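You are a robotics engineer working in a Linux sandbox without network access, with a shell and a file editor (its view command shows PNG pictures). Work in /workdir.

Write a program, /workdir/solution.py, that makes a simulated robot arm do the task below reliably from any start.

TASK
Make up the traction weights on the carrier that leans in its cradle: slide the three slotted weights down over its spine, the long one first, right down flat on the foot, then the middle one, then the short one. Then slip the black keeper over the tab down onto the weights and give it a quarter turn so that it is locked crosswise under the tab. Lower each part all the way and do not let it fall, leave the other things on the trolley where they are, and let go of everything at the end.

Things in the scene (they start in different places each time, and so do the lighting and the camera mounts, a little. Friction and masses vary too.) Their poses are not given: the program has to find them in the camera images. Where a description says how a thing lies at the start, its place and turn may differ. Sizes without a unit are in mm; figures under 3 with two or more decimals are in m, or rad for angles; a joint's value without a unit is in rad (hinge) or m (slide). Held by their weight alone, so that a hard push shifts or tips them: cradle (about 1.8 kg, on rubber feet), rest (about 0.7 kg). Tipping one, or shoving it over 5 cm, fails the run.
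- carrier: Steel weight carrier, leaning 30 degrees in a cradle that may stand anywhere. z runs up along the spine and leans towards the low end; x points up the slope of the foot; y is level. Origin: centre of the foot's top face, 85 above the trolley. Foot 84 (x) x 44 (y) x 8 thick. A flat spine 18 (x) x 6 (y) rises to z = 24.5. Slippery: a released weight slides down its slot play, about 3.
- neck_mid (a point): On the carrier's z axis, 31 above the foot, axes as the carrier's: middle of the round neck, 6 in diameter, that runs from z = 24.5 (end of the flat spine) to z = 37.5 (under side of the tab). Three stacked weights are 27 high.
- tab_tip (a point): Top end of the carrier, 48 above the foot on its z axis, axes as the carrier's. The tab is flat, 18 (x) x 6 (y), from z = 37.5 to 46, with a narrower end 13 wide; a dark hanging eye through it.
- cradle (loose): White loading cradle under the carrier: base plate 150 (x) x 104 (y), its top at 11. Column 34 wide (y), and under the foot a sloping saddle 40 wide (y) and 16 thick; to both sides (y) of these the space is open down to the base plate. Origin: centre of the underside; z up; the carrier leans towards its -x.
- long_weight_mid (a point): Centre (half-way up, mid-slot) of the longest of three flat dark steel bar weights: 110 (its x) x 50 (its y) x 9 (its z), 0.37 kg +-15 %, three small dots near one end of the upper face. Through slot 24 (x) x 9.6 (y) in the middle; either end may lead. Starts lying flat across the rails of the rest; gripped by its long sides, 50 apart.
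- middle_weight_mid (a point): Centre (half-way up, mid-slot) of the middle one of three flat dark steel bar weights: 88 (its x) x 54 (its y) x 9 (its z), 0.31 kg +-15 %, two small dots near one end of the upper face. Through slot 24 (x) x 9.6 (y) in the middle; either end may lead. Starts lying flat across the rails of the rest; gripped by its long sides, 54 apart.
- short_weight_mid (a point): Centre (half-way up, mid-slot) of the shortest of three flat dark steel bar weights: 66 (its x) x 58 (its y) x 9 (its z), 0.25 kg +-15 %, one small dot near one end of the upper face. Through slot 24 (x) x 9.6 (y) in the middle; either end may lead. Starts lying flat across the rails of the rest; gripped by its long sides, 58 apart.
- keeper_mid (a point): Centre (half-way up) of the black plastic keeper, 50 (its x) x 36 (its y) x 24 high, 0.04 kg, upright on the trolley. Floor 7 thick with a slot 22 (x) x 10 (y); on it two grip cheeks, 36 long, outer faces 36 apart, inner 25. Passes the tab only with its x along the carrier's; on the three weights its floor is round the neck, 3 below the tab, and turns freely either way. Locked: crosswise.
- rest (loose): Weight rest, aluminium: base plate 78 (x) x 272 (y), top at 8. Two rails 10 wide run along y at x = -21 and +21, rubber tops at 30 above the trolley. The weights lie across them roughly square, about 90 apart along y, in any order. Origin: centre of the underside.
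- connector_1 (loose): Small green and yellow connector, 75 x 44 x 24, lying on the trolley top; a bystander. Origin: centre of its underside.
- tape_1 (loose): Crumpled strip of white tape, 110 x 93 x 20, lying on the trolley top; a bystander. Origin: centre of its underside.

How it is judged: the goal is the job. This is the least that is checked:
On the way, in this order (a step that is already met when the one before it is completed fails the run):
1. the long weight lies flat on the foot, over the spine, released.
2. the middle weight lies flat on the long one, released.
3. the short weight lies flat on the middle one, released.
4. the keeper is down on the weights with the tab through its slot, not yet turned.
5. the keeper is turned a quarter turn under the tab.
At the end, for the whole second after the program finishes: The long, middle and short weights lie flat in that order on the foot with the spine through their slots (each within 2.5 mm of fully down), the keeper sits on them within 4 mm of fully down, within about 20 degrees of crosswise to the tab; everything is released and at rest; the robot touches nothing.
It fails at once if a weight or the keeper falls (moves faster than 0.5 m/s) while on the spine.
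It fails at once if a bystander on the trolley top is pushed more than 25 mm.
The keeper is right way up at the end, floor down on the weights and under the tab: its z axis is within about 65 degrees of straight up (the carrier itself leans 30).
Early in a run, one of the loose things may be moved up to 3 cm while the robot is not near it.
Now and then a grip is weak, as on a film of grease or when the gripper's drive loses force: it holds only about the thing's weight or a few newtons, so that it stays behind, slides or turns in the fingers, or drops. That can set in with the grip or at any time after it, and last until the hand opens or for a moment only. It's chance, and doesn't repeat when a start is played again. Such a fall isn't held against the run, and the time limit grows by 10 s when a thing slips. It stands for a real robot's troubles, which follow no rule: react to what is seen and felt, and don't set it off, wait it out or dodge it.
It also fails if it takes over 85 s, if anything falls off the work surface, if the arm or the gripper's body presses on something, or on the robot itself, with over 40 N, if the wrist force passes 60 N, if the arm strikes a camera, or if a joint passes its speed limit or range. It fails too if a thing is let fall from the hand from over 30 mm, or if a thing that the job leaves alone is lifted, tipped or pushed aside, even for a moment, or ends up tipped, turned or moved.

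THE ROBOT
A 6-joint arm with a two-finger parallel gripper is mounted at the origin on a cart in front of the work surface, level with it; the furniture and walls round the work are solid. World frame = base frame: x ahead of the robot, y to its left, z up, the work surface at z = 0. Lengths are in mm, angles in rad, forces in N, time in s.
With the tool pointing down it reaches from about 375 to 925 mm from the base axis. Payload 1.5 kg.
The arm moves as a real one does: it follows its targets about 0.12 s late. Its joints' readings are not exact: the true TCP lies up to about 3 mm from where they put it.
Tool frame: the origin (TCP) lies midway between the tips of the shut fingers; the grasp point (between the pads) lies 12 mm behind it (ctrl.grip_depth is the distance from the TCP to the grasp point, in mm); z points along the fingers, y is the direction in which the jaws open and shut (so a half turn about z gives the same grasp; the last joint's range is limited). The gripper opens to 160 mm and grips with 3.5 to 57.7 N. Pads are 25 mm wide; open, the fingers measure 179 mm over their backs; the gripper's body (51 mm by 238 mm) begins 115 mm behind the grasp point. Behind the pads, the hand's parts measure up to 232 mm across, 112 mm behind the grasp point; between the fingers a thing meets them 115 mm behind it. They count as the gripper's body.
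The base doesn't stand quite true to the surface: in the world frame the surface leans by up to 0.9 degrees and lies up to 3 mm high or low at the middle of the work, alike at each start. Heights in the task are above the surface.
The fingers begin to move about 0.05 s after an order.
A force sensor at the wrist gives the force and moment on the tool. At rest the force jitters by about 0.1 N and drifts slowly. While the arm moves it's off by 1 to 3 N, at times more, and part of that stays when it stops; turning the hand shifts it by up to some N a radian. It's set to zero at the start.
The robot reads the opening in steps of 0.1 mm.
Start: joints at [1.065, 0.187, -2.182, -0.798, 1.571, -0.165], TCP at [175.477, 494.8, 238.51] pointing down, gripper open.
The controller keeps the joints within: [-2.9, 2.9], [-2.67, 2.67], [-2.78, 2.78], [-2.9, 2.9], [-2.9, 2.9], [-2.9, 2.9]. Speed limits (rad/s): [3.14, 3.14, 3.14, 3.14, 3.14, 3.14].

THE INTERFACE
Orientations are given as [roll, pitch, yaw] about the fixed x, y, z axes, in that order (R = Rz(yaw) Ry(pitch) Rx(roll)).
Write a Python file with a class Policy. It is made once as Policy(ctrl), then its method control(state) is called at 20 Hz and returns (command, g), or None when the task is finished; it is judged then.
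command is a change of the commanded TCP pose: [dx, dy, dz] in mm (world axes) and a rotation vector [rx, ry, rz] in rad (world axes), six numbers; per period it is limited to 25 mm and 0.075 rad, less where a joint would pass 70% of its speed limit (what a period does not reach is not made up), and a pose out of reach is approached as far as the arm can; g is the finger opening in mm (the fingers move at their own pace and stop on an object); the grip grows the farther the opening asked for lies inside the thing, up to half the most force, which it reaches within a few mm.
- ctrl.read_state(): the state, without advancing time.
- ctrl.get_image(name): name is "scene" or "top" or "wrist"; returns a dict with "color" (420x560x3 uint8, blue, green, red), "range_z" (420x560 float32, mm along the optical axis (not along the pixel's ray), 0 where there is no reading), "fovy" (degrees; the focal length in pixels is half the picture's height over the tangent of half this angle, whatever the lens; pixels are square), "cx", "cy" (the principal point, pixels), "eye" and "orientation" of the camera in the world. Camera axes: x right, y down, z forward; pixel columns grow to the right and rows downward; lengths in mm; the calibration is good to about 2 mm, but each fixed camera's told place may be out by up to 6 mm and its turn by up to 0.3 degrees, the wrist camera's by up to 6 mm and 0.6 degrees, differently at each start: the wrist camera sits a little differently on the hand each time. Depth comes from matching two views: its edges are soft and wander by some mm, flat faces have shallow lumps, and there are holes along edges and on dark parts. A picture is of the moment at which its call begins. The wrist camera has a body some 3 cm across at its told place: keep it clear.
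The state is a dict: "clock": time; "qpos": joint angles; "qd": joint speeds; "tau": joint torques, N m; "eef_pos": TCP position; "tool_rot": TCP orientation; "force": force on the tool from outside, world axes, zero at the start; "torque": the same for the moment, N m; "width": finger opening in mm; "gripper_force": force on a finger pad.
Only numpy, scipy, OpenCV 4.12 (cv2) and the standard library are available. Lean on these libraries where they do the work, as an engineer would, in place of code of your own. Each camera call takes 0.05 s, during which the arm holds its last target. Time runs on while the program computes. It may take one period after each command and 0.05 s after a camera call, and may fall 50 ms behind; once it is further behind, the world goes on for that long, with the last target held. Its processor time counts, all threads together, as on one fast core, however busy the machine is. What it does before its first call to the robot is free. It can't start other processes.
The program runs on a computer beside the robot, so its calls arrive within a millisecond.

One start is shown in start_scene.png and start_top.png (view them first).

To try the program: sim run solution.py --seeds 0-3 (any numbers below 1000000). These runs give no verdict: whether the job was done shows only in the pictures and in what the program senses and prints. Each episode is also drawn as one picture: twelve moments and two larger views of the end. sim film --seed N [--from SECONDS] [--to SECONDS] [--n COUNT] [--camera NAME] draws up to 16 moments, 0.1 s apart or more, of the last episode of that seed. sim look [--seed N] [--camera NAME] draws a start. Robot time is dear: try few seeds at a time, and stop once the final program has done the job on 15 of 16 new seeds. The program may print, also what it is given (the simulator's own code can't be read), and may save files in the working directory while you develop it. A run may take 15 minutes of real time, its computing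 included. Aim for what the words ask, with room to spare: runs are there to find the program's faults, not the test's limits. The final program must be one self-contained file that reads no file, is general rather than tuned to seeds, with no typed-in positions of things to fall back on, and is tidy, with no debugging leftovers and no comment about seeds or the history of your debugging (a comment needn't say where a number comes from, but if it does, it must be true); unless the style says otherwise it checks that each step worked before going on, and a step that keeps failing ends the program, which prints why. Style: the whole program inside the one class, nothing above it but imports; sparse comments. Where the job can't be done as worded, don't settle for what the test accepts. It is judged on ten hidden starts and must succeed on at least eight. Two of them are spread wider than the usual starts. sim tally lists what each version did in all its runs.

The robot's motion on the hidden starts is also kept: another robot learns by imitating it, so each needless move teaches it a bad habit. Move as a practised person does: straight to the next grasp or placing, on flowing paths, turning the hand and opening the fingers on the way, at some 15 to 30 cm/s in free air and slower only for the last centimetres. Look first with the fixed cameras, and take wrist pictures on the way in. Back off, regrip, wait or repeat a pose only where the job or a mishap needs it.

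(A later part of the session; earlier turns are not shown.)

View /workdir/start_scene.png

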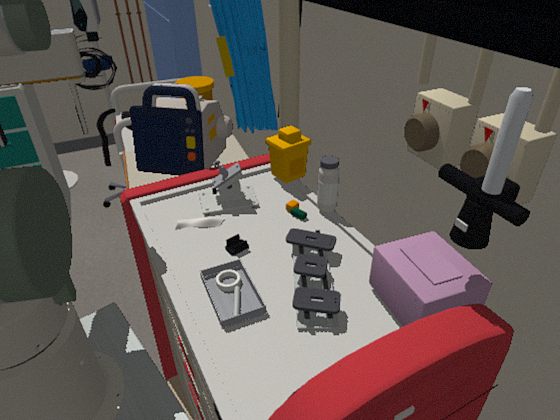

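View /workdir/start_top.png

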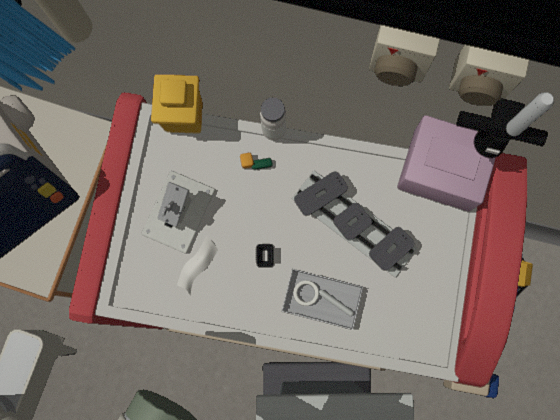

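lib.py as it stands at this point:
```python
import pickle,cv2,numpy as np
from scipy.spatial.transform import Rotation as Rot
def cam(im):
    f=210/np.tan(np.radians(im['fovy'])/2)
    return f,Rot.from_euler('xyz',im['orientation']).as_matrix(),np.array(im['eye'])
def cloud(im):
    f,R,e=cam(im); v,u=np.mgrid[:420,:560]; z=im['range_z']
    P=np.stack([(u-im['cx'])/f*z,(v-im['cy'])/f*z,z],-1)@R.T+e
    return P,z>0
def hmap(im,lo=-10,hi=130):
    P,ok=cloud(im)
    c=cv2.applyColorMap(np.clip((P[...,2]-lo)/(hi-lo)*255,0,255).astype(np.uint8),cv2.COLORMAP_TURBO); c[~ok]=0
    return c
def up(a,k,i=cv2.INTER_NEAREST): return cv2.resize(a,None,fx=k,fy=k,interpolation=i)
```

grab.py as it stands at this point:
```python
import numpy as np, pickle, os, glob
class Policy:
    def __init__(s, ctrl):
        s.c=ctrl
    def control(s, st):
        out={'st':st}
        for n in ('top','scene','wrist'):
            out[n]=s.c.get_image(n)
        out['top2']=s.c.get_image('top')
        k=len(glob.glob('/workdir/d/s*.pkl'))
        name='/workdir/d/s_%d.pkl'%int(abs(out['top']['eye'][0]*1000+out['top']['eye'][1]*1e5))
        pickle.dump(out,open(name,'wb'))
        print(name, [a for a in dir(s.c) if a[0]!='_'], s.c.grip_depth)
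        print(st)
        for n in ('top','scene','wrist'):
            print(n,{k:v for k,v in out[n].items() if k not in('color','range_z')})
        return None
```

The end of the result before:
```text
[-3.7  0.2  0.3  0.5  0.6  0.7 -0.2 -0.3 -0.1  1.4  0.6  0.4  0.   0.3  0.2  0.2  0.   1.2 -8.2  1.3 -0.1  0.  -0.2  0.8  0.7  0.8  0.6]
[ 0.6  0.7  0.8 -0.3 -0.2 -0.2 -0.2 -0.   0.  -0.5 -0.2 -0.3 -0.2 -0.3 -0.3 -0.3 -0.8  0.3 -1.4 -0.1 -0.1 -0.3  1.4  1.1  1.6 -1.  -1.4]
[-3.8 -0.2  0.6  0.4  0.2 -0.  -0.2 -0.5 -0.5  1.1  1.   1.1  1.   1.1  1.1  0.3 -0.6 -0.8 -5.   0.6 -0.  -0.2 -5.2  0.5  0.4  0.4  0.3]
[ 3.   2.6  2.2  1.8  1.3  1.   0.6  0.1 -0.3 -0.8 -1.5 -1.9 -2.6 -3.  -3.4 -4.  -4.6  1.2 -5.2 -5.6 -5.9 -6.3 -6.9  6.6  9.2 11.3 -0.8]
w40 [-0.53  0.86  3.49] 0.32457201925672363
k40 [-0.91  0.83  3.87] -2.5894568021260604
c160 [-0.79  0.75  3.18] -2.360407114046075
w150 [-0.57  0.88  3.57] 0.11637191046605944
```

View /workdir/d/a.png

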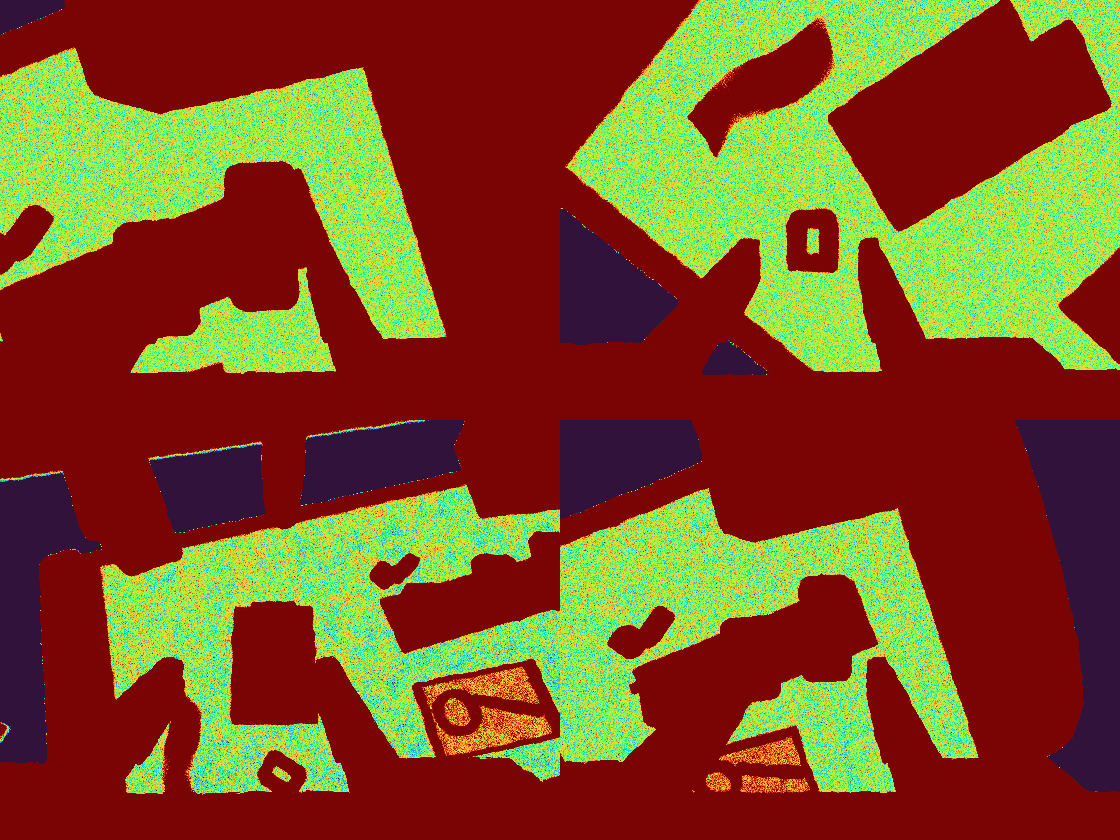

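```bash
cd /workdir; cat > v.py <<'E'
from lib import *
np.set_printoptions(suppress=True,precision=3,linewidth=150)
log,ims=pickle.load(open('d/ex1.pkl','rb'))
for l in log[:12]:print(l[0]['clock'],l[0]['eef_pos']-[175.477,494.8,238.51],l[1]-log[0][0]['eef_pos'],l[0]['tool_rot'],l[0]['force'])
E
python3 v.py
```

```text
0.0 [-2.923 -5.063 -4.791] [ 0.022 -0.018 -0.   ] [-3.139  0.014  1.23 ] [0. 0. 0.]
0.15 [-2.931 -5.076 -4.791] [ 0.168 -0.138 -0.004] [-3.139  0.014  1.23 ] [ 0.008  0.046 -0.11 ]
0.2 [-2.948 -5.081 -4.766] [ 0.548 -0.451 -0.012] [-3.139  0.014  1.23 ] [-0.274 -0.11  -0.268]
0.25 [-2.938 -5.076 -4.738] [ 1.26  -1.036 -0.029] [-3.139  0.014  1.23 ] [-0.124 -0.224 -0.138]
0.3 [-2.896 -5.02  -4.638] [ 2.383 -1.96  -0.054] [-3.139  0.013  1.229] [-0.342 -0.285 -0.314]
0.35 [-2.398 -4.612 -4.109] [ 3.986 -3.279 -0.091] [-3.14   0.011  1.227] [-0.563  0.379 -0.274]
0.4 [-0.971 -3.911 -2.937] [ 6.124 -5.037 -0.139] [3.141 0.007 1.223] [-0.539  0.13   0.026]
0.45 [ 0.93 -3.45 -1.63] [ 8.84  -7.272 -0.201] [3.139 0.001 1.217] [-0.075  0.488  0.447]
0.5 [ 2.939 -4.011 -0.941] [ 12.166 -10.008  -0.277] [ 3.136 -0.003  1.207] [-0.262  0.46   0.262]
0.55 [ 5.209 -5.541 -0.802] [ 16.122 -13.262  -0.367] [ 3.132 -0.007  1.195] [-0.448  0.518 -0.575]
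0.6 [ 7.955 -7.684 -0.829] [ 20.719 -17.043  -0.471] [ 3.128 -0.011  1.179] [-0.665  0.205 -0.203]
0.65 [ 11.324 -10.268  -0.808] [ 25.957 -21.352  -0.59 ] [ 3.123 -0.016  1.16 ] [-0.531  1.019  0.09 ]
```

```bash
cd /workdir; cat > solution.py <<'E'
from types import SimpleNamespace as Record

import cv2
import numpy as np
from scipy.spatial.transform import Rotation


class Policy:
    """Stacks three slotted weights on the leaning carrier and locks them with the keeper.

    Poses are 4x4 matrices in mm. A part's frame lies in the middle of its underside.
    """

    DT = 0.05
    CRUISE, ACCEL, SPIN = 270.0, 750.0, 0.95
    TAB_TOP, HOVER = 48.0, 55.0
    KEEPER = 3

    class Failure(Exception):
        pass

    def __init__(self, ctrl):
        cv2.setNumThreads(1)
        self.ctrl = ctrl
        self.flip = self.pose(rotvec=(np.pi, 0, 0))
        self.lean = self.pose((0, 0, 85), (0, -np.pi / 6, 0))
        self.parts = [self.weight("long weight", 110, 50, 0), self.weight("middle weight", 88, 54, 9),
                      self.weight("short weight", 66, 58, 18), self.keeper()]
        self.foot = self.block(42, 22, -8, 0)
        self.tab = np.vstack([self.block(9, 3, 37.5, 46), self.block(6.5, 3, 46, 48)])
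        # Commands are increments on the robot's home pose.
        self.sent = self.pose((175.477, 494.8, 238.51), (0, 0, 1.23)) @ self.flip
        self.target = self.sent.copy()
        self.velocity = np.zeros(3)
        self.opening = 160.0
        self.mount = self.held = None
        self.stacked = 0
        self.job = self.run()

    def control(self, state):
        self.state = state
        self.hand = self.rpy_pose(state["eef_pos"], state["tool_rot"])
        try:
            next(self.job)
        except StopIteration:
            return None
        except self.Failure as why:
            print("Stopped:", why)
            return None
        step = self.gap(self.sent, self.target)
        step /= max(1, np.linalg.norm(step[:3]) / 24.5, np.linalg.norm(step[3:]) / 0.074)
        self.sent = self.shifted(self.sent, step)
        self.velocity = (self.velocity + step[:3] / self.DT) / 2
        return step, self.opening

    # ---- geometry ----

    @staticmethod
    def pose(p=(0, 0, 0), rotvec=(0, 0, 0)):
        T = np.eye(4)
        T[:3, :3] = cv2.Rodrigues(np.array(rotvec, float))[0]
        T[:3, 3] = p
        return T

    def rpy_pose(self, p, rpy):
        return self.pose(p, Rotation.from_euler("xyz", rpy).as_rotvec())

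    @staticmethod
    def gap(A, B):
        return np.r_[B[:3, 3] - A[:3, 3], Rotation.from_matrix(B[:3, :3] @ A[:3, :3].T).as_rotvec()]

    def shifted(self, T, step):
        S = self.pose(rotvec=step[3:]) @ T
        S[:3, 3] = T[:3, 3] + step[:3]
        return S

    @staticmethod
    def apply(T, pts):
        return pts @ T[:3, :3].T + T[:3, 3]

    @staticmethod
    def ease(u):
        u = np.clip(u, 0, 1)
        return u * u * (3 - 2 * u)

    @staticmethod
    def block(a, b, z0, z1, y=0, radius=0):
        arc = np.linspace(0, np.pi / 2, 4 if radius else 1)
        ring = np.vstack([np.c_[sx * (a - radius) + radius * np.cos(arc + k * np.pi / 2),
                                sy * (b - radius) + radius * np.sin(arc + k * np.pi / 2) + y]
                          for k, (sx, sy) in enumerate([(1, 1), (-1, 1), (-1, -1), (1, -1)])])
        return np.vstack([np.c_[ring, np.full(len(ring), z)] for z in (z0, z1)])

    @staticmethod
    def patch(a, b, z, hole=(0, 0), step=4):
        """Points with normals on a level rectangle, leaving out its middle."""
        x, y = np.meshgrid(np.linspace(-a, a, int(2 * a / step) + 1), np.linspace(-b, b, int(2 * b / step) + 1))
        keep = (abs(x) >= hole[0]) | (abs(y) >= hole[1])
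        return np.c_[x[keep], y[keep], np.tile([z, 0, 0, 1], (keep.sum(), 1))]

    def weight(self, name, length, width, seat):
        return Record(name=name, width=width, seat=seat, top=9, tips=0.8, dark=0.72, noise=(0.7, 1.5),
                      solids=[self.block(length / 2, width / 2, 0, 9, radius=10)],
                      rims=np.split(self.block(12, 4.8, 0, 9), 2),
                      faces=self.patch(length / 2 - 6, width / 2 - 5, 9, hole=(15, 8)))

    def keeper(self):
        cheeks = [self.block(18, 2.75, 7, 24, y) for y in (-15.25, 15.25)]
        return Record(name="keeper", width=36, seat=27, top=7, tips=12.0, dark=0.5, noise=(0.7, 1.5),
                      solids=[self.block(25, 18, 0, 7, radius=8)] + cheeks,
                      rims=np.split(self.block(11, 5, 0, 7), 2),
                      faces=np.vstack([self.patch(21, 7, 7, hole=(14, 99), step=2),
                                       self.patch(14, 15.25, 24, hole=(99, 15), step=2)]))

    def stack_solids(self):
        """The foot and the weights on it, in the cradle's frame."""
        slabs = [p.solids[0] + (-3, 0, p.seat) for p in self.parts[:min(self.stacked, self.KEEPER)]]
        return [self.apply(self.lean, s) for s in [self.foot] + slabs]

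    def cradle_model(self):
        top = self.patch(26, 18, 9 * min(self.stacked, self.KEEPER), hole=(99, 9))
        top = np.c_[self.apply(self.lean, top[:, :3]), top[:, 3:] @ self.lean[:3, :3].T]
        loose = [self.tab] + [self.foot] * (self.stacked == 0)
        return Record(solids=[self.apply(self.lean, s) for s in loose] + [self.block(75, 52, 3, 11)], rims=[],
                      faces=np.vstack([top, self.patch(68, 45, 11, (58, 34), 8), self.patch(110, 90, 0, (90, 68), 14)]),
                      noise=(0, 1.0), layered=True)

    def hand_solids(self, width):
        return [self.block(13, 5, -125, 0, y) for y in (width / 2 + 5, -width / 2 - 5)] + [self.block(26, 119, -200, -124)]

    # ---- vision ----

    def look(self, camera="wrist"):
        state = self.ctrl.read_state()
        im = self.ctrl.get_image(camera)
        z = im["range_z"] if camera == "wrist" else cv2.medianBlur(im["range_z"], 5)
        near = cv2.blur(z, (5, 5)) / np.maximum(cv2.blur(np.float32(z > 0), (5, 5)), 1e-3)
        v = Record(f=z.shape[0] / 2 / np.tan(np.radians(im["fovy"]) / 2), c=np.array([im["cx"], im["cy"]]),
                   T=self.rpy_pose(im["eye"], im["orientation"]), width=state["width"],
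                   hand=self.rpy_pose(state["eef_pos"], state["tool_rot"]), z=np.where(z > 0, z, near),
                   grey=cv2.GaussianBlur(np.float32(cv2.max(cv2.max(im["color"][..., 0], im["color"][..., 1]),
                                                            im["color"][..., 2])), (3, 3), 0.6),
                   stride=2 if camera == "wrist" else 1, screens=[])
        if camera == "wrist" and self.mount is not None:
            v.T = v.hand @ self.mount
            v.screens = self.hulls(v, v.hand, self.hand_solids(v.width))
        return v

    @staticmethod
    def project(v, pts):
        return pts[:, :2] / np.maximum(pts[:, 2:], 20) * v.f + v.c

    @staticmethod
    def sample(img, uv):
        return cv2.remap(img, np.float32(uv).reshape(len(uv), -1, 2), None, cv2.INTER_LINEAR,
                         borderMode=cv2.BORDER_REPLICATE)

    def hulls(self, v, T, solids):
        found, to_camera = [], np.linalg.solve(v.T, T)
        for solid in solids:
            pts = self.apply(to_camera, solid)
            uv = self.project(v, pts)
            i = cv2.convexHull(np.float32(uv), returnPoints=False)[:, 0]
            side = np.roll(uv[i], -1, 0) - uv[i]
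            length = np.linalg.norm(side, axis=1) + 1e-9
            n = np.c_[side[:, 1], -side[:, 0]] / length[:, None]
            found.append(Record(pts=pts[i], uv=uv[i], n=n, d=(uv[i] * n).sum(1), length=length))
        return found

    @staticmethod
    def outside(hull, uv):
        return (uv @ hull.n.T - hull.d).max(1)

    def in_sight(self, v, uv, screens):
        seen = (uv > 6).all(1) & (uv < np.array(v.z.shape[::-1]) - 6).all(1)
        for hull in screens:
            seen &= self.outside(hull, uv) > 3
        return seen

    def outline(self, v, T, model, screens):
        """Camera-frame points on the model's visible silhouette, with image normals pointing off the material."""
        solids, rims = self.hulls(v, T, model.solids), self.hulls(v, T, model.rims)
        pts, normals = [], []
        for k, hull in enumerate(solids + rims):
            count = np.minimum(hull.length / 3 + 0.3, 80).astype(int)
            i = np.repeat(np.arange(len(count)), count)
            t = (np.arange(len(i)) - (np.cumsum(count) - count)[i] + 1) / (count[i] + 1)
            p = hull.pts[i] + (np.roll(hull.pts, -1, 0) - hull.pts)[i] * t[:, None]
            uv = self.project(v, p)
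            keep = self.in_sight(v, uv, screens)
            hole = k >= len(solids)
            for other in solids[:k] if hasattr(model, "layered") else solids[hole:]:
                if other is not hull:
                    keep &= self.outside(other, uv) > -0.2
            for other in rims if hole else ():
                keep &= self.outside(other, uv) < 0.01
            pts.append(p[keep])
            normals.append(hull.n[i][keep] * (-1 if hole else 1))
        return np.vstack(pts), np.vstack(normals)

    def edges(self, img, uv, n, reach, least):
        """Distance along each normal to the clearest rising edge, and whether there is one."""
        s = np.arange(-reach - 1.5, reach + 1.6, 0.5)
        line = self.sample(img, uv[:, None] + n[:, None] * s[:, None])
        rise, s = line[:, 4:] - line[:, :-4], s[2:-2]
        score = rise / (line[:, 4:] + line[:, :-4] + 10) ** 1.5 / (1 + (s / reach) ** 2)
        r, i = np.arange(len(uv)), score[:, 1:-1].argmax(1) + 1
        for _ in range(3):
            i = np.clip(i + np.argmax([rise[r, i - 1], rise[r, i], rise[r, i + 1]], 0) - 1, 1, len(s) - 2)
        a, b, c = rise[r, i - 1], rise[r, i], rise[r, i + 1]
        return s[i] + 0.25 * (c - a) / np.maximum(2 * b - a - c, 1e-6), (b > least) & (b >= a) & (b >= c)

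    def fit(self, v, start, model, sigma, reaches=(7, 4, 2.5, 2), screens=(), bias=0.25):
        """Robust pose fit to colour edges, depth edges and flat faces; sigma is the trust in the start pose."""
        screens, prior, T = v.screens + list(screens), np.diag(1 / np.square(sigma)), start
        for reach in reaches:
            C = np.linalg.solve(v.T, T)
            p, n = self.outline(v, T, model, screens)
            if len(p) < 12:
                return Record(T=start, score=0, count=0)
            uv = self.project(v, p)
            depth = self.sample(v.z, uv[:, None] + n[:, None] * np.array([[-2], [0], [2]]))
            clear = depth.min(1) > p[:, 2] - 25 - 2 * reach
            g = np.c_[n * v.f / p[:, 2:], -(n * (uv - v.c)).sum(1) / p[:, 2]]
            rows, matched = [], np.zeros(len(p), bool)
            for img, least, noise in zip((v.grey, v.z), (8, 2), model.noise):
                if noise:
                    e, ok = self.edges(img, uv, n, reach, least)
                    ok &= clear
                    matched |= ok & (abs(e + bias) < 1.3)
                    rows.append((p[ok], g[ok], e[ok] + bias, np.full(ok.sum(), noise)))
            score = matched.sum() / max(clear.sum(), 1)
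            if len(model.faces):
                q, m = self.apply(C, model.faces[:, :3]), model.faces[:, 3:] @ C[:3, :3].T
                uq = self.project(v, q)
                e = (self.sample(v.z, uq)[:, 0] / q[:, 2] - 1) * (q * m).sum(1)
                seen = self.in_sight(v, uq, screens) & (e < 25)
                score = min(score, (abs(e[seen]) < 2).sum() / max(seen.sum(), 1))
                ok = seen & (abs(e) < 2 * reach)
                rows.append((q[ok], m[ok], e[ok], np.full(ok.sum(), 1.2)))
            p, g, e, noise = (np.concatenate(column) for column in zip(*rows))
            p, g = (p - C[:3, 3]) @ C[:3, :3], g @ C[:3, :3]
            J = np.c_[g, np.cross(p, g)]
            drift, step = self.gap(np.eye(4), np.linalg.solve(start, T)), np.zeros(6)
            for scale in (reach, reach / 2, reach / 3, reach / 3):
                Jw = J.T / noise ** 2 / (1 + ((e - J @ step) / scale) ** 2) ** 1.5
                step = np.linalg.solve(Jw @ J + prior, Jw @ e - prior @ drift)
            T = T @ self.pose(step[:3], step[3:])
        return Record(T=T, score=score, count=matched.sum(), cov=np.linalg.inv(Jw @ J + prior))

    def calibrate(self, v):
        """Finds where the wrist camera really sits, from the outlines of the black pads."""
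        y = v.width / 2 + 1.37
        pads = Record(solids=[self.block(11.3, 1.2, -68.2, -1.5, s * y) for s in (-1, 1)], rims=[], faces=[], noise=(0.5, 0))
        blind = Record(**{**vars(v), "z": np.full_like(v.z, 1e3)})
        found = self.fit(blind, v.hand, pads, [4, 4, 4, 0.005, 0.005, 0.005], (14, 10, 6, 3, 2, 2), bias=0)
        if found.score < 0.6:
            raise self.Failure("the wrist camera does not show the finger pads where they should be")
        self.mount = np.linalg.solve(found.T, v.T)

    def cloud(self, v):
        if not hasattr(v, "points"):
            keep = np.uint8(v.z > 0)
            for hull in v.screens:
                cv2.fillConvexPoly(keep, np.int32(hull.uv), 0)
            y, x = np.nonzero(cv2.erode(keep, np.ones((3, 3)))[::v.stride, ::v.stride])
            y, x = y * v.stride, x * v.stride
            z = v.z[y, x]
            v.points = self.apply(v.T, np.c_[(x - v.c[0]) / v.f * z, (y - v.c[1]) / v.f * z, z])
            v.shade = v.grey[y, x] / np.percentile(v.grey[y, x][abs(v.points[:, 2]) < 15][::7], 75) \
                if (abs(v.points[:, 2]) < 15).any() else v.grey[y, x] / 200
        return v.points

    def surface(self, v):
        """Frame on the trolley top under the world's origin, and the trolley's outline."""
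        pts = self.cloud(v)[::5]
        reach = np.hypot(pts[:, 0], pts[:, 1])
        pts = pts[(abs(pts[:, 2]) < 20) & (reach > 280) & (reach < 950)]
        A, flat = np.c_[pts[:, :2], np.ones(len(pts))], np.ones(len(pts), bool)
        for limit in (10, 6, 4, 4):
            plane = np.linalg.lstsq(A[flat], pts[flat, 2], rcond=None)[0]
            flat = abs(A @ plane - pts[:, 2]) < limit
        cells = np.zeros((200, 200), np.uint8)
        i = np.int32(pts[flat, :2] / 10 + 100)
        cells[i[:, 1], i[:, 0]] = 1
        cells = cv2.morphologyEx(cells, cv2.MORPH_OPEN, np.ones((3, 3)))
        rim = max(cv2.findContours(cells, cv2.RETR_EXTERNAL, cv2.CHAIN_APPROX_SIMPLE)[0], key=cv2.contourArea)
        return self.pose((0, 0, plane[2]), (plane[1], -plane[0], 0)), (cv2.convexHull(rim)[:, 0] - 99.5) * 10

    def search(self, v, frame, solids, band, dark, span, turns, region=None):
        """Best match of the solids' footprint, in plan view, to what lies within a band of heights."""
        q = self.apply(np.linalg.inv(frame), self.cloud(v))
        half = 35 + span // 2
        keep = (abs(q[:, 0]) < 2 * half) & (abs(q[:, 1]) < 2 * half) & (q[:, 2] < 170) & (q[:, 2] > -20)
        q, shade = q[keep], v.shade[keep]
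        i = np.int32(np.round(q[:, :2] / 2)) + half
        solid = (q[:, 2] > band[0]) & (q[:, 2] < band[1]) & (shade < dark)
        plan = np.zeros((2 * half + 1,) * 2, np.float32)
        plan[i[:, 1], i[:, 0]] = -1
        plan[i[solid, 1], i[solid, 0]] = 1
        plan = np.where(plan == 0, np.sign(cv2.blur(plan, (3, 3))), plan)
        allowed = np.full((len(plan) - 70,) * 2, region is None, np.uint8)
        if region is not None:
            corners = self.apply(np.linalg.inv(frame), np.c_[region, np.zeros(len(region))])[:, :2]
            cv2.fillConvexPoly(allowed, np.int32(corners / 2 + span // 2), 1)
        best = (-1, 0, (0, 0))
        for turn in turns:
            shape = np.zeros((71, 71), np.uint8)
            for s in solids:
                xy = self.apply(self.pose(rotvec=(0, 0, turn)), s)[:, :2] / 2 + 35
                cv2.fillConvexPoly(shape, cv2.convexHull(np.int32(np.round(xy))), 1)
            stencil = 2 * np.float32(shape) - cv2.dilate(shape, np.ones((9, 9)))
            _, top, _, at = cv2.minMaxLoc(cv2.matchTemplate(plan, stencil, cv2.TM_CCORR), allowed)
            best = max(best, (top / abs(stencil).sum(), turn, at))
        score, turn, at = best
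        return Record(T=frame @ self.pose((*(2 * np.array(at) - span // 2 * 2), 0), (0, 0, turn)), score=score)

    def search_trolley(self, v, table, solids, band, dark):
        low, high = self.trolley.min(0), self.trolley.max(0)
        frame = table @ self.pose((*(low + high) / 2, 0))
        rough = self.search(v, frame, solids, band, dark, int((high - low).max() / 2),
                            np.radians(np.arange(0, 180, 18)), self.trolley)
        return self.search(v, rough.T, solids, band, dark, 8, np.radians(np.arange(-12, 13, 3)))

    def survey(self):
        v = self.look("top")
        self.table, self.trolley = self.surface(v)
        found = self.search_trolley(v, self.table, self.stack_solids(), (50, 138), 9)
        if found.score < 0.4:
            raise self.Failure("cannot find the carrier")
        q = self.apply(np.linalg.inv(found.T), self.cloud(v))
        q = q[(abs(q[:, 0]) < 36) & (abs(q[:, 1]) < 20) & (q[:, 2] > 50)]
        backwards = np.polyfit(q[:, 0], q[:, 2], 1)[0] < 0
        self.cradle = found.T @ self.pose(rotvec=(0, 0, np.pi * backwards)) @ self.pose((-2 * backwards * 2, 0, 0))
        self.doubt = 100.0
        for part in self.parts:
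            on_rest = part is not self.parts[self.KEEPER]
            found = self.search_trolley(v, self.table, part.solids, (31, 50) if on_rest else (-8, 30), part.dark)
            if found.score < 0.4:
                raise self.Failure(f"cannot find the {part.name}")
            part.T = found.T @ self.pose((0, 0, 30 * on_rest))
        pts = self.cloud(v)[::6]
        self.tall = pts[(pts[:, 2] > 60) & (pts[:, 2] < 450) & (np.hypot(pts[:, 0], pts[:, 1]) > 400)
                        & (abs(pts[:, :2] - self.trolley.mean(0)) < 450).all(1)
                        & (np.linalg.norm(pts[:, :2] - self.cradle[:2, 3], axis=1) > 70) & (pts[:, 0] > 330)][::4]

    @property
    def carrier(self):
        return self.cradle @ self.lean

    def track_cradle(self, v, part=None):
        if part is not None:
            v = Record(**{**vars(v), "screens": v.screens + self.hulls(v, v.hand @ self.held, part.solids)})
        model, sigma = self.cradle_model(), [8, 8, 4, 0.01, 0.01, 0.1]
        found = self.fit(v, self.cradle, model, sigma, (5, 3, 2, 2))
        if found.score < 0.75:
            rough = self.search(v, self.cradle, self.stack_solids(), (48, 140), 9, 44, np.radians(np.arange(-18, 19, 6)))
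            found = max(found, self.fit(v, rough.T, model, sigma), key=lambda f: f.score)
        if found.score < 0.65 or found.count < 50:
            return False
        tip = self.lean @ self.pose((0, 0, self.TAB_TOP))
        lever = np.c_[np.eye(3), np.cross(np.eye(3), tip[:3, 3]).T]
        spread = np.trace(lever @ found.cov @ lever.T) + (np.linalg.norm(v.hand[:3, 3] - self.carrier[:3, 3]) / 250) ** 4
        step = self.gap(self.cradle @ tip, found.T @ tip)
        if np.linalg.norm(step[:3]) > 2 + 2 * np.sqrt(spread):
            self.doubt = 100.0
        gain = self.doubt / (self.doubt + spread)
        self.doubt *= 1 - gain
        self.cradle = self.shifted(self.cradle @ tip, gain * step) @ np.linalg.inv(tip)
        return True

    def track_part(self, v, part):
        sigma = [8, 8, 6, 0.03, 0.03, 0.2]
        found = self.fit(v, part.T, part, sigma)
        if found.score < 0.8:
            band = (-8, 30) if part is self.parts[self.KEEPER] else (1.5, 25)
            rough = self.search(v, part.T, part.solids, band, part.dark, 44, np.radians(np.arange(-24, 25, 6)))
            found = max(found, self.fit(v, rough.T, part, sigma), key=lambda f: f.score)
        if found.score > 0.6 and found.count > 30:
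            part.T = found.T
            return True
        return False

    def track_held(self, v, part):
        sigma, screens = [6, 1, 6, 0.02, 0.3, 0.02], self.hulls(v, self.carrier, [self.tab])
        if np.linalg.solve(self.carrier, v.hand @ self.held)[2, 3] > self.TAB_TOP - 12 or not self.over_spine():
            screens = []
        found = self.fit(v, v.hand @ self.held, part, sigma, (5, 3, 2), screens)
        for pitch in np.radians([0, 12, -12, 25, -25, 40, -40, 60, -60]):
            if found.score > 0.75:
                break
            guess = v.hand @ self.held @ self.pose((0, 0, -3), (0, pitch, 0))
            found = max(found, self.fit(v, guess, part, sigma, (14, 9, 5, 3, 2), screens), key=lambda f: f.score)
        if found.score > 0.6:
            self.held = np.linalg.solve(v.hand, found.T)
        return found.score > 0.6

    def seated(self, v, part, turn=0):
        """Whether the picture shows the part right down on the stack."""
        seat = self.carrier @ self.pose((-2, 0, part.seat), (0, 0, turn))
        found = self.fit(v, seat, part, [4, 3, 4, 0.1, 0.1, 0.2], screens=self.hulls(v, self.carrier, [self.tab]))
        off = self.gap(np.eye(4), np.linalg.solve(seat, found.T))
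        return found.score > 0.55 and abs(off[2]) < 2.2 and np.hypot(*off[3:5]) < 0.08 and abs(off[5]) < 0.25

    # ---- motion ----

    def over_spine(self):
        return np.hypot(*np.linalg.solve(self.carrier, self.hand)[:2, 3]) < 25

    @staticmethod
    def fold(p, axis):
        """How far the elbow or the first wrist joint would be folded past a comfortable angle."""
        wrist = p - 275.17 * axis
        base = np.arctan2(wrist[:, 1], wrist[:, 0]) - np.arcsin(86.33 / np.hypot(wrist[:, 0], wrist[:, 1]))
        out = np.c_[np.cos(base), np.sin(base), 0 * base]
        link = np.cross(axis, np.cross((0, 0, 1), out))
        link /= np.linalg.norm(link, axis=1)[:, None]
        r, z = ((wrist - 206.47 * link) * out).sum(1), (wrist - 206.47 * link)[:, 2] - 339.56
        elbow = np.arccos(np.clip((r * r + z * z - 420.47 ** 2 - 333.94 ** 2) / (2 * 420.47 * 333.94), -1, 1))
        forearm = np.arctan2(r, z) + np.arctan2(420.47 * np.sin(elbow), 333.94 + 420.47 * np.cos(elbow))
        bend = forearm - np.arctan2((link * out).sum(1), link[:, 2])
        return np.maximum(elbow - 2.68, bend - 2.78)

    def strain(self, *poses):
        poses = np.array(poses)
        return max(0, self.fold(poses[:, :3, 3], poses[:, :3, 2]).max())

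    def obstacles(self):
        top = self.patch(55, 29, 9 * min(self.stacked, self.KEEPER), step=14)[:, :3] if self.stacked else self.patch(42, 22, 0, step=14)[:, :3]
        return np.vstack([self.apply(self.carrier, np.vstack([top, self.tab])), self.tall])

    def clearance(self, p, R, part=None):
        """Least distance, for each pose, from the hand and its load to the tall things on the trolley."""
        pts = self.obstacles()
        pts = pts[np.linalg.norm(pts[:, None] - p[::4], axis=2).min(1) < 300]
        solids = self.hand_solids(self.opening if part is None else part.width)
        solids.append(self.block(20, 20, -220, -180) + self.mount[:3, 3] * (1, 1, 0))
        if part is not None:
            solids.append(self.apply(self.held, part.solids[0]))
        local = (pts - p[:, None]) @ R
        apart = [np.maximum(s.min(0) - local, local - s.max(0)).max(2).min(1, initial=99) for s in solids]
        return np.min(apart, 0)

    def route(self, goal, leave, arrive, part=None, end_speed=0):
        """A flowing path: straight out along `leave`, an arch, and straight in against `arrive`."""
        start, u = self.target, np.linspace(0, 1, 41)[:, None]
        a, b = start[:3, 3] + leave, goal[:3, 3] + arrive
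        up, down = (d / max(np.linalg.norm(d), 1e-6) for d in (leave, arrive))
        turn, span = self.gap(start, goal)[3:], np.linalg.norm(b - a)
        outward = (a + b) * (1, 1, 0) / np.hypot(*(a + b)[:2])
        options = []
        for rise, bow in [(1, 0), (1, 30), (0.5, 30), (1.6, 0), (1, 70), (1.6, 50), (1, 120), (2.4, 30), (1.6, 120)]:
            k = rise * min(0.3 * span, 60)
            arch = (1 - u) ** 3 * a + 3 * u * (1 - u) ** 2 * (a + k * up) + 3 * u * u * (1 - u) * (b + k * down) + u ** 3 * b
            arch += bow * min(1, span / 300) * outward * np.sin(np.pi * u) ** 2
            share = (self.ease(u) + self.ease(u / 0.9)) / 2
            R = Rotation.from_rotvec(share * turn).as_matrix() @ start[:3, :3]
            room, fold = self.clearance(arch[::2], R[::2], part), self.fold(arch, R[:, :, 2])
            cost = max(0, min(18, room[0] - 1, room[-1] - 1) - room.min()) + 200 * max(0, fold.max() - max(0, fold[0], fold[-1]) - 0.02)
            options.append((cost + 0.01 * len(options), arch, share))
            if cost == 0:
                break
        _, arch, share = min(options, key=lambda option: option[0])
        line = np.linspace(0, 1, 12, endpoint=False)[:, None]
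        p = np.vstack([start[:3, 3] + line * leave, arch, goal[:3, 3] + line[::-1] * arrive])
        share = np.r_[np.zeros(12), share[:, 0], np.ones(12)]
        return self.timed(p, share, turn, 70 if part is not None else 150, end_speed)

    def line(self, goal, speed=150):
        step, u = self.gap(self.target, goal), np.linspace(0, 1, 30)
        return self.timed(self.target[:3, 3] + u[:, None] * step[:3], u, step[3:], speed, 0)

    def timed(self, p, share, turn, start_speed, end_speed):
        """Times a path within the limits on speed, turning rate and acceleration; slow near both ends."""
        travel, angle = np.linalg.norm(np.diff(p, axis=0), axis=1), np.diff(share) * np.linalg.norm(turn)
        ds = np.maximum(np.hypot(travel, 120 * angle), 1e-6)
        s = np.r_[0, np.cumsum(ds)]
        heading = np.diff(p, axis=0) / ds[:, None]
        bend = np.linalg.norm(np.diff(heading, axis=0), axis=1) / np.maximum((ds[1:] + ds[:-1]) / 2, 1)
        speed = np.minimum(self.CRUISE * ds / (travel + 1e-9), self.SPIN * ds / (angle + 1e-9))
        speed = np.r_[0, np.minimum(np.minimum(speed[1:], speed[:-1]), np.sqrt(1.5 * self.ACCEL / (bend + 1e-9))), end_speed]
        speed = np.minimum(speed, np.minimum(start_speed + 4 * s, 35 + 3.5 * (s[-1] - s)))
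        for order in (range(len(ds)), range(len(ds) - 1, -1, -1)):
            for i in order:
                speed[i + 1] = min(speed[i + 1], np.sqrt(speed[i] ** 2 + 2 * self.ACCEL * ds[i]))
                speed[i] = min(speed[i], np.sqrt(speed[i + 1] ** 2 + 2 * self.ACCEL * ds[i]))
        time = np.r_[0, np.cumsum(2 * ds / np.maximum(speed[1:] + speed[:-1], 1e-3))]
        left = travel.sum() - np.r_[0, np.cumsum(travel)]
        return Record(start=self.target, time=time, track=np.c_[p - p[0], share[:, None] * turn, share, left])

    def follow(self, path, goal=None, marks=(), observe=None, part=None, opening=None):
        """Runs along a path, taking pictures `marks` mm before its end and bending it towards the newest goal."""
        end = self.shifted(path.start, path.track[-1, :6])
        marks, t, pace, due = sorted(marks), 0.0, 1.0, False
        wanted, eased, offset = np.zeros((3, 6))
        calm = self.state["force"].copy()
        while t < path.time[-1] or np.linalg.norm((wanted - offset)[:3]) > 0.5:
            if part is not None and self.dropped(part):
                return "dropped"
            if np.linalg.norm(self.state["force"] - calm) > 14:
                return "bumped"
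            calm += 0.1 * (self.state["force"] - calm)
            left = np.interp(t, path.time, path.track[:, 7])
            # The arm holds its target during a picture, so the steps before and after share the lost period.
            if due:
                if observe(self.look(), left) is False:
                    return "lost"
                periods, due = 1.5, False
            else:
                due = bool(marks) and left < marks[-1]
                marks = [mark for mark in marks if mark <= left]
                periods = 1.5 if due else 1
            if goal is not None:
                wanted = self.gap(end, goal())
            eased = eased + 0.4 * (wanted - eased)
            offset = offset + 0.5 * (eased - offset)
            behind = np.linalg.norm((wanted - offset) * (1, 1, 1, 50, 50, 50))
            pace += 0.5 * (float(behind < 2 or left > 25 + 2 * behind or t == 0) - pace)
            t += periods * pace * self.DT
            now = np.array([np.interp(t, path.time, column) for column in path.track.T])
            self.target = self.shifted(self.shifted(path.start, now[:6]), offset * min(1, 2 * now[6]))
            if opening is not None and now[6] > 0.02:
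                self.opening = opening
            yield
        return "done"

    def wait(self, seconds):
        for _ in range(round(seconds / self.DT)):
            yield

    def brake(self):
        velocity = self.velocity
        for share in (0.75, 0.5, 0.25) if np.linalg.norm(velocity) > 60 else ():
            self.target = self.shifted(self.target, np.r_[share * velocity * self.DT, 0, 0, 0])
            yield

    def back_off(self, distance):
        self.target = self.hand.copy()
        yield
        yield
        yield from self.follow(self.line(self.target @ self.pose((0, 0, -distance))))

    def release(self, part):
        self.opening = part.width + 18
        for _ in range(10):
            yield
            if self.state["width"] > part.width + 7:
                break

    def dropped(self, part):
        return self.state["width"] < part.width - 5

    def way_out(self):
        """The straight first leg of a move: off the spine, or up from where the fingers are."""
        if self.over_spine():
            return self.carrier[:3, 2] * max(4, self.HOVER - np.linalg.solve(self.carrier, self.target)[2, 3])
        return np.array([0, 0, np.clip(self.table[2, 3] + 55 - self.target[2, 3], 0, 30)])

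    # ---- the job ----

    def grip_pose(self, part, pitch):
        return self.pose((-8 * np.sin(pitch), 0, part.tips + 12.5 * abs(np.sin(pitch))), (0, pitch, 0)) @ self.flip

    def choose_grip(self, part):
        """Picks the end that leads, and leans the hand in the grip only as far as the arm's reach asks."""
        options = []
        for half in (0, np.pi):
            T = part.T @ self.pose(rotvec=(0, 0, half))
            facing = np.arccos(np.clip(T[:2, 0] @ T[:2, 3] / np.hypot(*T[:2, 3]), -1, 1))
            turning = np.arccos(np.clip(T[:2, 0] @ self.cradle[:2, 0], -1, 1))
            for pitch in np.radians([0, 4, 8, 12, 16, 20]):
                grip = self.grip_pose(part, pitch)
                hand = T @ grip
                strain = self.strain(*(self.carrier @ self.pose((0, 0, h)) @ grip for h in (part.seat, self.HOVER + 6)))
                strain += max(0, self.strain(hand, hand @ self.pose((0, 0, -30))) - 0.05)
                squeeze = max(0, 6 - self.clearance(hand[None, :3, 3], hand[None, :3, :3])[0])
                options.append((40 * strain + 2 * pitch + turning + 5 * (facing > 2.5) + 0.2 * squeeze, half, pitch))
        _, half, pitch = min(options)
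        part.T = part.T @ self.pose(rotvec=(0, 0, half))
        return self.grip_pose(part, pitch)

    def fetch(self, part, grip, previous=None):
        """Goes to the part and closes on it; checks on the way out that the one before it stayed seated."""
        path = self.route(part.T @ grip, self.way_out(), 30 * part.T[:3, 2])
        length, sightings = path.track[0, 7], []
        farewell = length - np.linalg.norm(self.way_out()) - 4

        def observe(v, left):
            if previous is not None and not sightings:
                sightings.append(False)
                self.track_cradle(v)
                return self.seated(v, previous)
            if self.doubt > 50 and left > 250:
                self.track_cradle(v)
            elif left < 190:
                sightings.append(self.track_part(v, part))
            return True

        marks = [170, 90, 42] + [farewell] * (previous is not None)
        if self.doubt > 50:
            passing = np.linalg.norm(path.start[:2, 3] + path.track[:, :2] - self.cradle[:2, 3], axis=1).argmin()
            marks.append(path.track[passing, 7] + 30)
        marks = [min(mark, farewell if previous else length + 1) for mark in marks]
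        outcome = yield from self.follow(path, lambda: part.T @ grip, marks, observe, opening=part.width + 17)
        if outcome != "done":
            return outcome
        for _ in range(8):
            if np.linalg.norm(self.hand[:3, 3] - self.target[:3, 3]) < 2:
                break
            yield
        self.opening = part.width - 12
        for _ in range(12):
            yield
            if self.state["gripper_force"] > 20:
                break
        self.held = np.linalg.solve(self.hand, part.T)
        return "done" if abs(self.state["width"] - part.width) < 3 else "missed"

    def hand_for(self, x, y, height, turn=0):
        return self.carrier @ self.pose((x, y, height), (0, 0, turn)) @ np.linalg.inv(self.held)

    def carry(self, part):
        path = self.route(self.hand_for(0, 0, self.HOVER), self.way_out(), 5 * self.carrier[:3, 2], part, 30)
        self.doubt += 0.1

        def observe(v, left):
            in_hand = self.track_held(v, part)
            if 50 < left < 240:
                self.track_cradle(v, part)
            return in_hand

        marks = [min(mark, path.track[0, 7] - 30) for mark in (220, 160, 115, 22)]
        return (yield from self.follow(path, lambda: self.hand_for(0, 0, self.HOVER), marks, observe, part))

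    def lower(self, part, aim):
        """Slides the part down the spine until it lands, yielding to side forces. Returns the height reached."""
        aim, trim, speed = np.array(aim, float), np.zeros(2), 30.0
        height = np.linalg.solve(self.carrier, self.target @ self.held)[2, 3]
        calm = self.state["force"].copy()
        for _ in range(160):
            at = np.linalg.solve(self.carrier, self.hand @ self.held)[:3, 3]
            force = (self.state["force"] - calm) @ self.carrier[:3, :3]
            if self.dropped(part):
                return None
            if force[2] > 5 or at[2] < part.seat - 2:
                break
            if at[2] > self.TAB_TOP + 1:
                calm += 0.4 * (self.state["force"] - calm)
            else:
                aim += np.clip(0.04 * (force[:2] - np.clip(force[:2], -2.5, 2.5)), -0.3, 0.3)
            astray = np.linalg.norm(aim - at[:2])
            if astray < 1.5:
                trim += 0.1 * (aim - at[:2])
            wanted = 24 if at[2] > self.TAB_TOP - 3 else np.clip(9 + 3.5 * (height - part.seat), 9, 55)
            if astray > 0.9 and self.TAB_TOP < at[2] and height < self.TAB_TOP + 2:
                wanted = 0
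            speed = min(wanted, speed + 10)
            height -= speed * self.DT
            self.target = self.hand_for(*(aim + trim), height)
            yield
        self.target = self.hand_for(*(aim + trim), at[2] + 0.1)
        return at[2]

    def look_aside(self, part):
        """Steps aside so that the load no longer hides the tab, looks, and comes back."""
        side = np.sign(np.linalg.solve(self.carrier, part.T)[1, 3]) or 1
        yield from self.follow(self.line(self.hand_for(0, 0, self.HOVER + 3)), part=part)
        yield from self.follow(self.line(self.hand_for(-15, 85 * side, self.HOVER + 10)), part=part)
        yield from self.wait(0.2)
        self.doubt += 1
        for _ in range(2):
            v = self.look()
            self.track_held(v, part)
            self.track_cradle(v, part)
            yield
        yield from self.follow(self.line(self.hand_for(0, 0, self.HOVER)), part=part)

    def thread(self, part):
        """Lowers the part onto the stack, feeling for the slot if it catches. False if it left the hand."""
        aims = [(0, 0), (0, 0), (0, 1.5), (0, -1.5), (2.5, 0), (-2.5, 0), (0, 3), (0, -3), (0, 0)]
        for attempt, aim in enumerate(aims[:-1]):
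            height = yield from self.lower(part, aim)
            if height is None:
                return False
            yield
            v = self.look()
            if not self.track_held(v, part):
                return False
            height = np.linalg.solve(self.carrier, v.hand @ self.held)[2, 3]
            if height < part.seat + 2:
                return True
            print(f"The {part.name} caught {height - part.seat:.0f} mm above its seat; trying again.")
            if attempt == 0 and height > self.TAB_TOP - 5:
                yield from self.look_aside(part)
            else:
                yield from self.follow(self.line(self.hand_for(*aims[attempt + 1], height + 5), 40), part=part)
        raise self.Failure(f"the {part.name} keeps catching on the carrier")

    def lock(self, part):
        """Gives the keeper its quarter turn, whichever way is easier on the arm."""
        at = np.linalg.solve(self.carrier, self.target @ self.held)
        outward = np.arctan2(self.carrier[1, 3], self.carrier[0, 3]) - np.arctan2(self.cradle[1, 0], self.cradle[0, 0])
        ends = {turn: self.hand_for(-0.8, 0, at[2, 3] + 0.8, turn) for turn in (np.pi / 2, -np.pi / 2)}
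        turn = min(ends, key=lambda t: 40 * self.strain(ends[t] @ self.pose((0, 0, -30))) - t * np.sin(outward))
        held, first = self.held, np.arctan2(at[1, 0], at[0, 0])
        for u in np.linspace(0, 1, 37)[1:]:
            if self.dropped(part):
                break
            self.target = self.carrier @ self.pose(at[:3, 3] + (-0.8 * u, 0, 0.7 * np.sin(np.pi * u) ** 0.3 if u < 1 else 0.2),
                                                   (0, 0, first + (turn - first) * self.ease(u))) @ np.linalg.inv(held)
            yield
        yield from self.wait(0.15)
        return turn

    def run(self):
        self.calibrate(self.look())
        self.survey()
        previous = None
        for part in self.parts:
            grip = self.choose_grip(part)
            outcome = yield from self.fetch(part, grip, previous)
            if outcome == "done":
                outcome = yield from self.carry(part)
            if outcome != "done":
                raise self.Failure(f"{part.name}: {outcome}")
            if not (yield from self.thread(part)):
                raise self.Failure("dropped")
            if part is self.parts[self.KEEPER]:
                turn = yield from self.lock(part)
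            yield from self.release(part)
            self.stacked += 1
            previous = part
        yield from self.follow(self.line(self.shifted(self.target, np.r_[35 * self.carrier[:3, 2], 0, 0, 0])))
        print(self.seated(self.look(), part, turn))
E
cat > mkdev.py <<'E'
import sys
src=open('solution.py').read().replace('class Policy:','class Base:')
src+='''

import pickle,time,os
class Tap:
    def __init__(s,c): s.c=c;s.ims=[];s.last=None
    def read_state(s): s.last=s.c.read_state();return s.last
    def get_image(s,n):
        im=s.c.get_image(n);s.ims.append((n,s.last,im));return im
class Policy(Base):
    def __init__(s,c):
        np.set_printoptions(suppress=True,precision=2,linewidth=200)
        super().__init__(Tap(c));s.log=[];s.fits=[];s.lines=[]
    def say(s,*a): s.lines.append('%6.2f '%s.state['clock']+' '.join(str(np.round(x,2)) if isinstance(x,float) else str(x) for x in a))
    def fmt(s,T): return np.r_[T[:3,3],np.degrees(Rotation.from_matrix(T[:3,:3]).as_euler('xyz'))]
    def dump(s):
        k='%d'%abs(s.ctrl.ims[1][2]['eye'][0]*1000)
        pickle.dump(dict(log=s.log,ims=s.ctrl.ims,fits=s.fits,mount=s.mount),open('/workdir/d/r_%s.pkl'%k,'wb'))
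        open('/workdir/d/r_%s.txt'%k,'w').write('\\n'.join(s.lines)+'\\n');return k
    def control(s,st):
        t=time.process_time()
        try: r=super().control(st)
        except Exception:
            print('log',s.dump());raise
        t=time.process_time()-t
        if t>.07: s.say('cpu',t)
        s.log.append((st,s.sent.copy(),s.opening,t))
        if r is None:
            q=np.array([l[0]['qpos'] for l in s.log]);print('log',s.dump(),'qmin',q.min(0)[2:4],'q6',q[:,5].min().round(2),q[:,5].max().round(2),'cradle',s.fmt(s.cradle)[[0,1,5]],'|',' '.join(getattr(s,'summ',[])))
        elif len(s.log)%20==0 and os.path.exists('/workdir/d/often'): s.dump()
        return r
    def note(s,x): s.summ=getattr(s,'summ',[])+[x]
    def fit(s,v,start,model,*a,**k):
        r=super().fit(v,start,model,*a,**k);s.fits.append((len(s.ctrl.ims)-1,getattr(model,'name','other'),start,r.T,r.score,s.stacked));s.lastfits=getattr(s,'lastfits',[])+['%.2f/%d'%(r.score,r.count)];s.lastT=r.T;return r
    def pop(s):
        x=getattr(s,'lastfits',[]);s.lastfits=[];return x
    def track_cradle(s,v,part=None):
        tip=s.lean@s.pose((0,0,48));old=s.cradle@tip
        r=super().track_cradle(v,part);s.say('cradle',r,s.pop(),'im',len(s.ctrl.ims)-1,'meas',s.fmt(np.linalg.solve(old,s.lastT@tip)),'est',s.fmt(s.cradle@tip),'doubt',s.doubt,'hand',np.linalg.solve(s.carrier,v.hand)[:3,3].round())
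        return r
    def track_part(s,v,part):
        r=super().track_part(v,part);s.say('part',r,s.pop(),'im',len(s.ctrl.ims)-1,s.fmt(part.T),'hand',np.linalg.solve(part.T,v.hand)[:3,3].round());return r
    def track_held(s,v,part):
        r=super().track_held(v,part);s.say('held',r,s.pop(),'im',len(s.ctrl.ims)-1,s.fmt(s.flip@s.held),'on carrier',s.fmt(np.linalg.solve(s.carrier,v.hand@s.held)));return r
    def seated(s,v,part,*a):
        r=super().seated(v,part,*a);s.say('seated',r,s.pop(),'im',len(s.ctrl.ims)-1,s.fmt(np.linalg.solve(s.carrier,s.lastT)));return r
    def choose_grip(s,part):
        r=super().choose_grip(part);p=s.fmt(r@s.flip)[4];s.say('grip',part.name,s.fmt(part.T),'pitch',p);s.note('p%d'%round(p));return r
    def follow(s,path,*a,**k):
        s.say('follow T',path.time[-1],'L',path.track[0,7],'w',s.state['width'],'gf',s.state['gripper_force'])
        r=yield from super().follow(path,*a,**k)
        s.say('  ->',r)
        if r!='done':s.note(r+'@%.1f'%s.state['clock'])
        return r
    def lower(s,part,aim):
        n=len(s.log);r=yield from super().lower(part,aim)
        F=np.array([l[0]['force'] for l in s.log[n:]]+[s.state['force']]);F=(F-F[min(3,len(F)-1)])@s.carrier[:3,:3]
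        s.say('lower',r,'F',abs(F).max(0));s.note('h%s/F%.0f'%('-' if r is None else '%.1f'%(r-part.seat),abs(F[:,:2]).max()));return r
'''
if len(sys.argv)>1: src+=open(sys.argv[1]).read()
open('dev.py','w').write(src)
E
cat > off.py <<'E'
import pickle,numpy as np,time,sys,glob
from solution import Policy
np.set_printoptions(suppress=True,precision=1,linewidth=200)
class C:
    def __init__(s,d):s.d=d
    def read_state(s):return s.d['st']
    def get_image(s,n):return s.d[n]
for f in sorted(glob.glob('d/seed*.pkl')):
    d=pickle.load(open(f,'rb'));p=Policy(C(d));t=time.process_time();sc=[]
    o=p.search_trolley
    def w(*a):
        r=o(*a);sc.append(round(float(r.score),2));return r
    p.search_trolley=w
    p.control(d['st'])
    f3=lambda T:np.r_[T[:2,3],np.degrees(np.arctan2(T[1,0],T[0,0]))]
    print(f,round(time.process_time()-t,2),sc,f3(p.cradle),*[f3(q.T) for q in p.parts],len(p.tall))
E
python3 off.py
```

```text
d/seed0.pkl 0.75 [0.84, 0.75, 0.72, 0.61, 0.78] [518.2 227.5 -21. ] [ 452.4 -160.2  -33. ] [469.2 -73.8 153. ] [481.5  21.4 150. ] [390. 274.  33.] 1449
d/seed1.pkl 0.83 [0.79, 0.66, 0.79, 0.75, 0.77] [600. 272.   9.] [574.8  22.3 -66. ] [434.3 -86.4 108. ] [510.3 -28.4 114. ] [388. 286.  96.] 1404
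d/seed2.pkl 0.65 [0.81, 0.66, 0.73, 0.75, 0.76] [536. 307.  -3.] [482.7 -14.1 -48. ] [449.9 -96.5 144. ] [ 405.5 -171.7  138. ] [472.  95.   6.] 1553
d/seed3.pkl 0.68 [0.88, 0.74, 0.72, 0.68, 0.68] [493. 204.   3.] [582.2  45.5 -60. ] [461.7 -79.4 126. ] [521.4 -14.1 120. ] [376.6 194.8  42. ] 1402
d/seed4.pkl 0.71 [0.77, 0.71, 0.68, 0.73, 0.74] [590. 325.   3.] [546.3 -19.3 -33. ] [573.9  57.5 144. ] [608.3 140.7 141. ] [362. 321.  24.] 1458
d/seed5.pkl 0.69 [0.86, 0.77, 0.74, 0.79, 0.72] [470.1 153.1 -15. ] [490.8   8.9 -45. ] [460.  -75.5 144. ] [ 416.4 -162.3  138. ] [438. 306.  42.] 1468
d/seed6.pkl 0.72 [0.79, 0.74, 0.71, 0.72, 0.67] [613. 322.  -3.] [ 424.9 -139.1  -48. ] [468.5 -60.6 144. ] [508.9  30.6 138. ] [437. 160.  87.] 1438
d/seed7.pkl 0.66 [0.76, 0.69, 0.71, 0.73, 0.73] [587.7 295.3 -15. ] [535.1 112.1 -15. ] [539.2 -61.3 162. ] [533.2  24.7 168. ] [409. 181.  -6.] 1413
```

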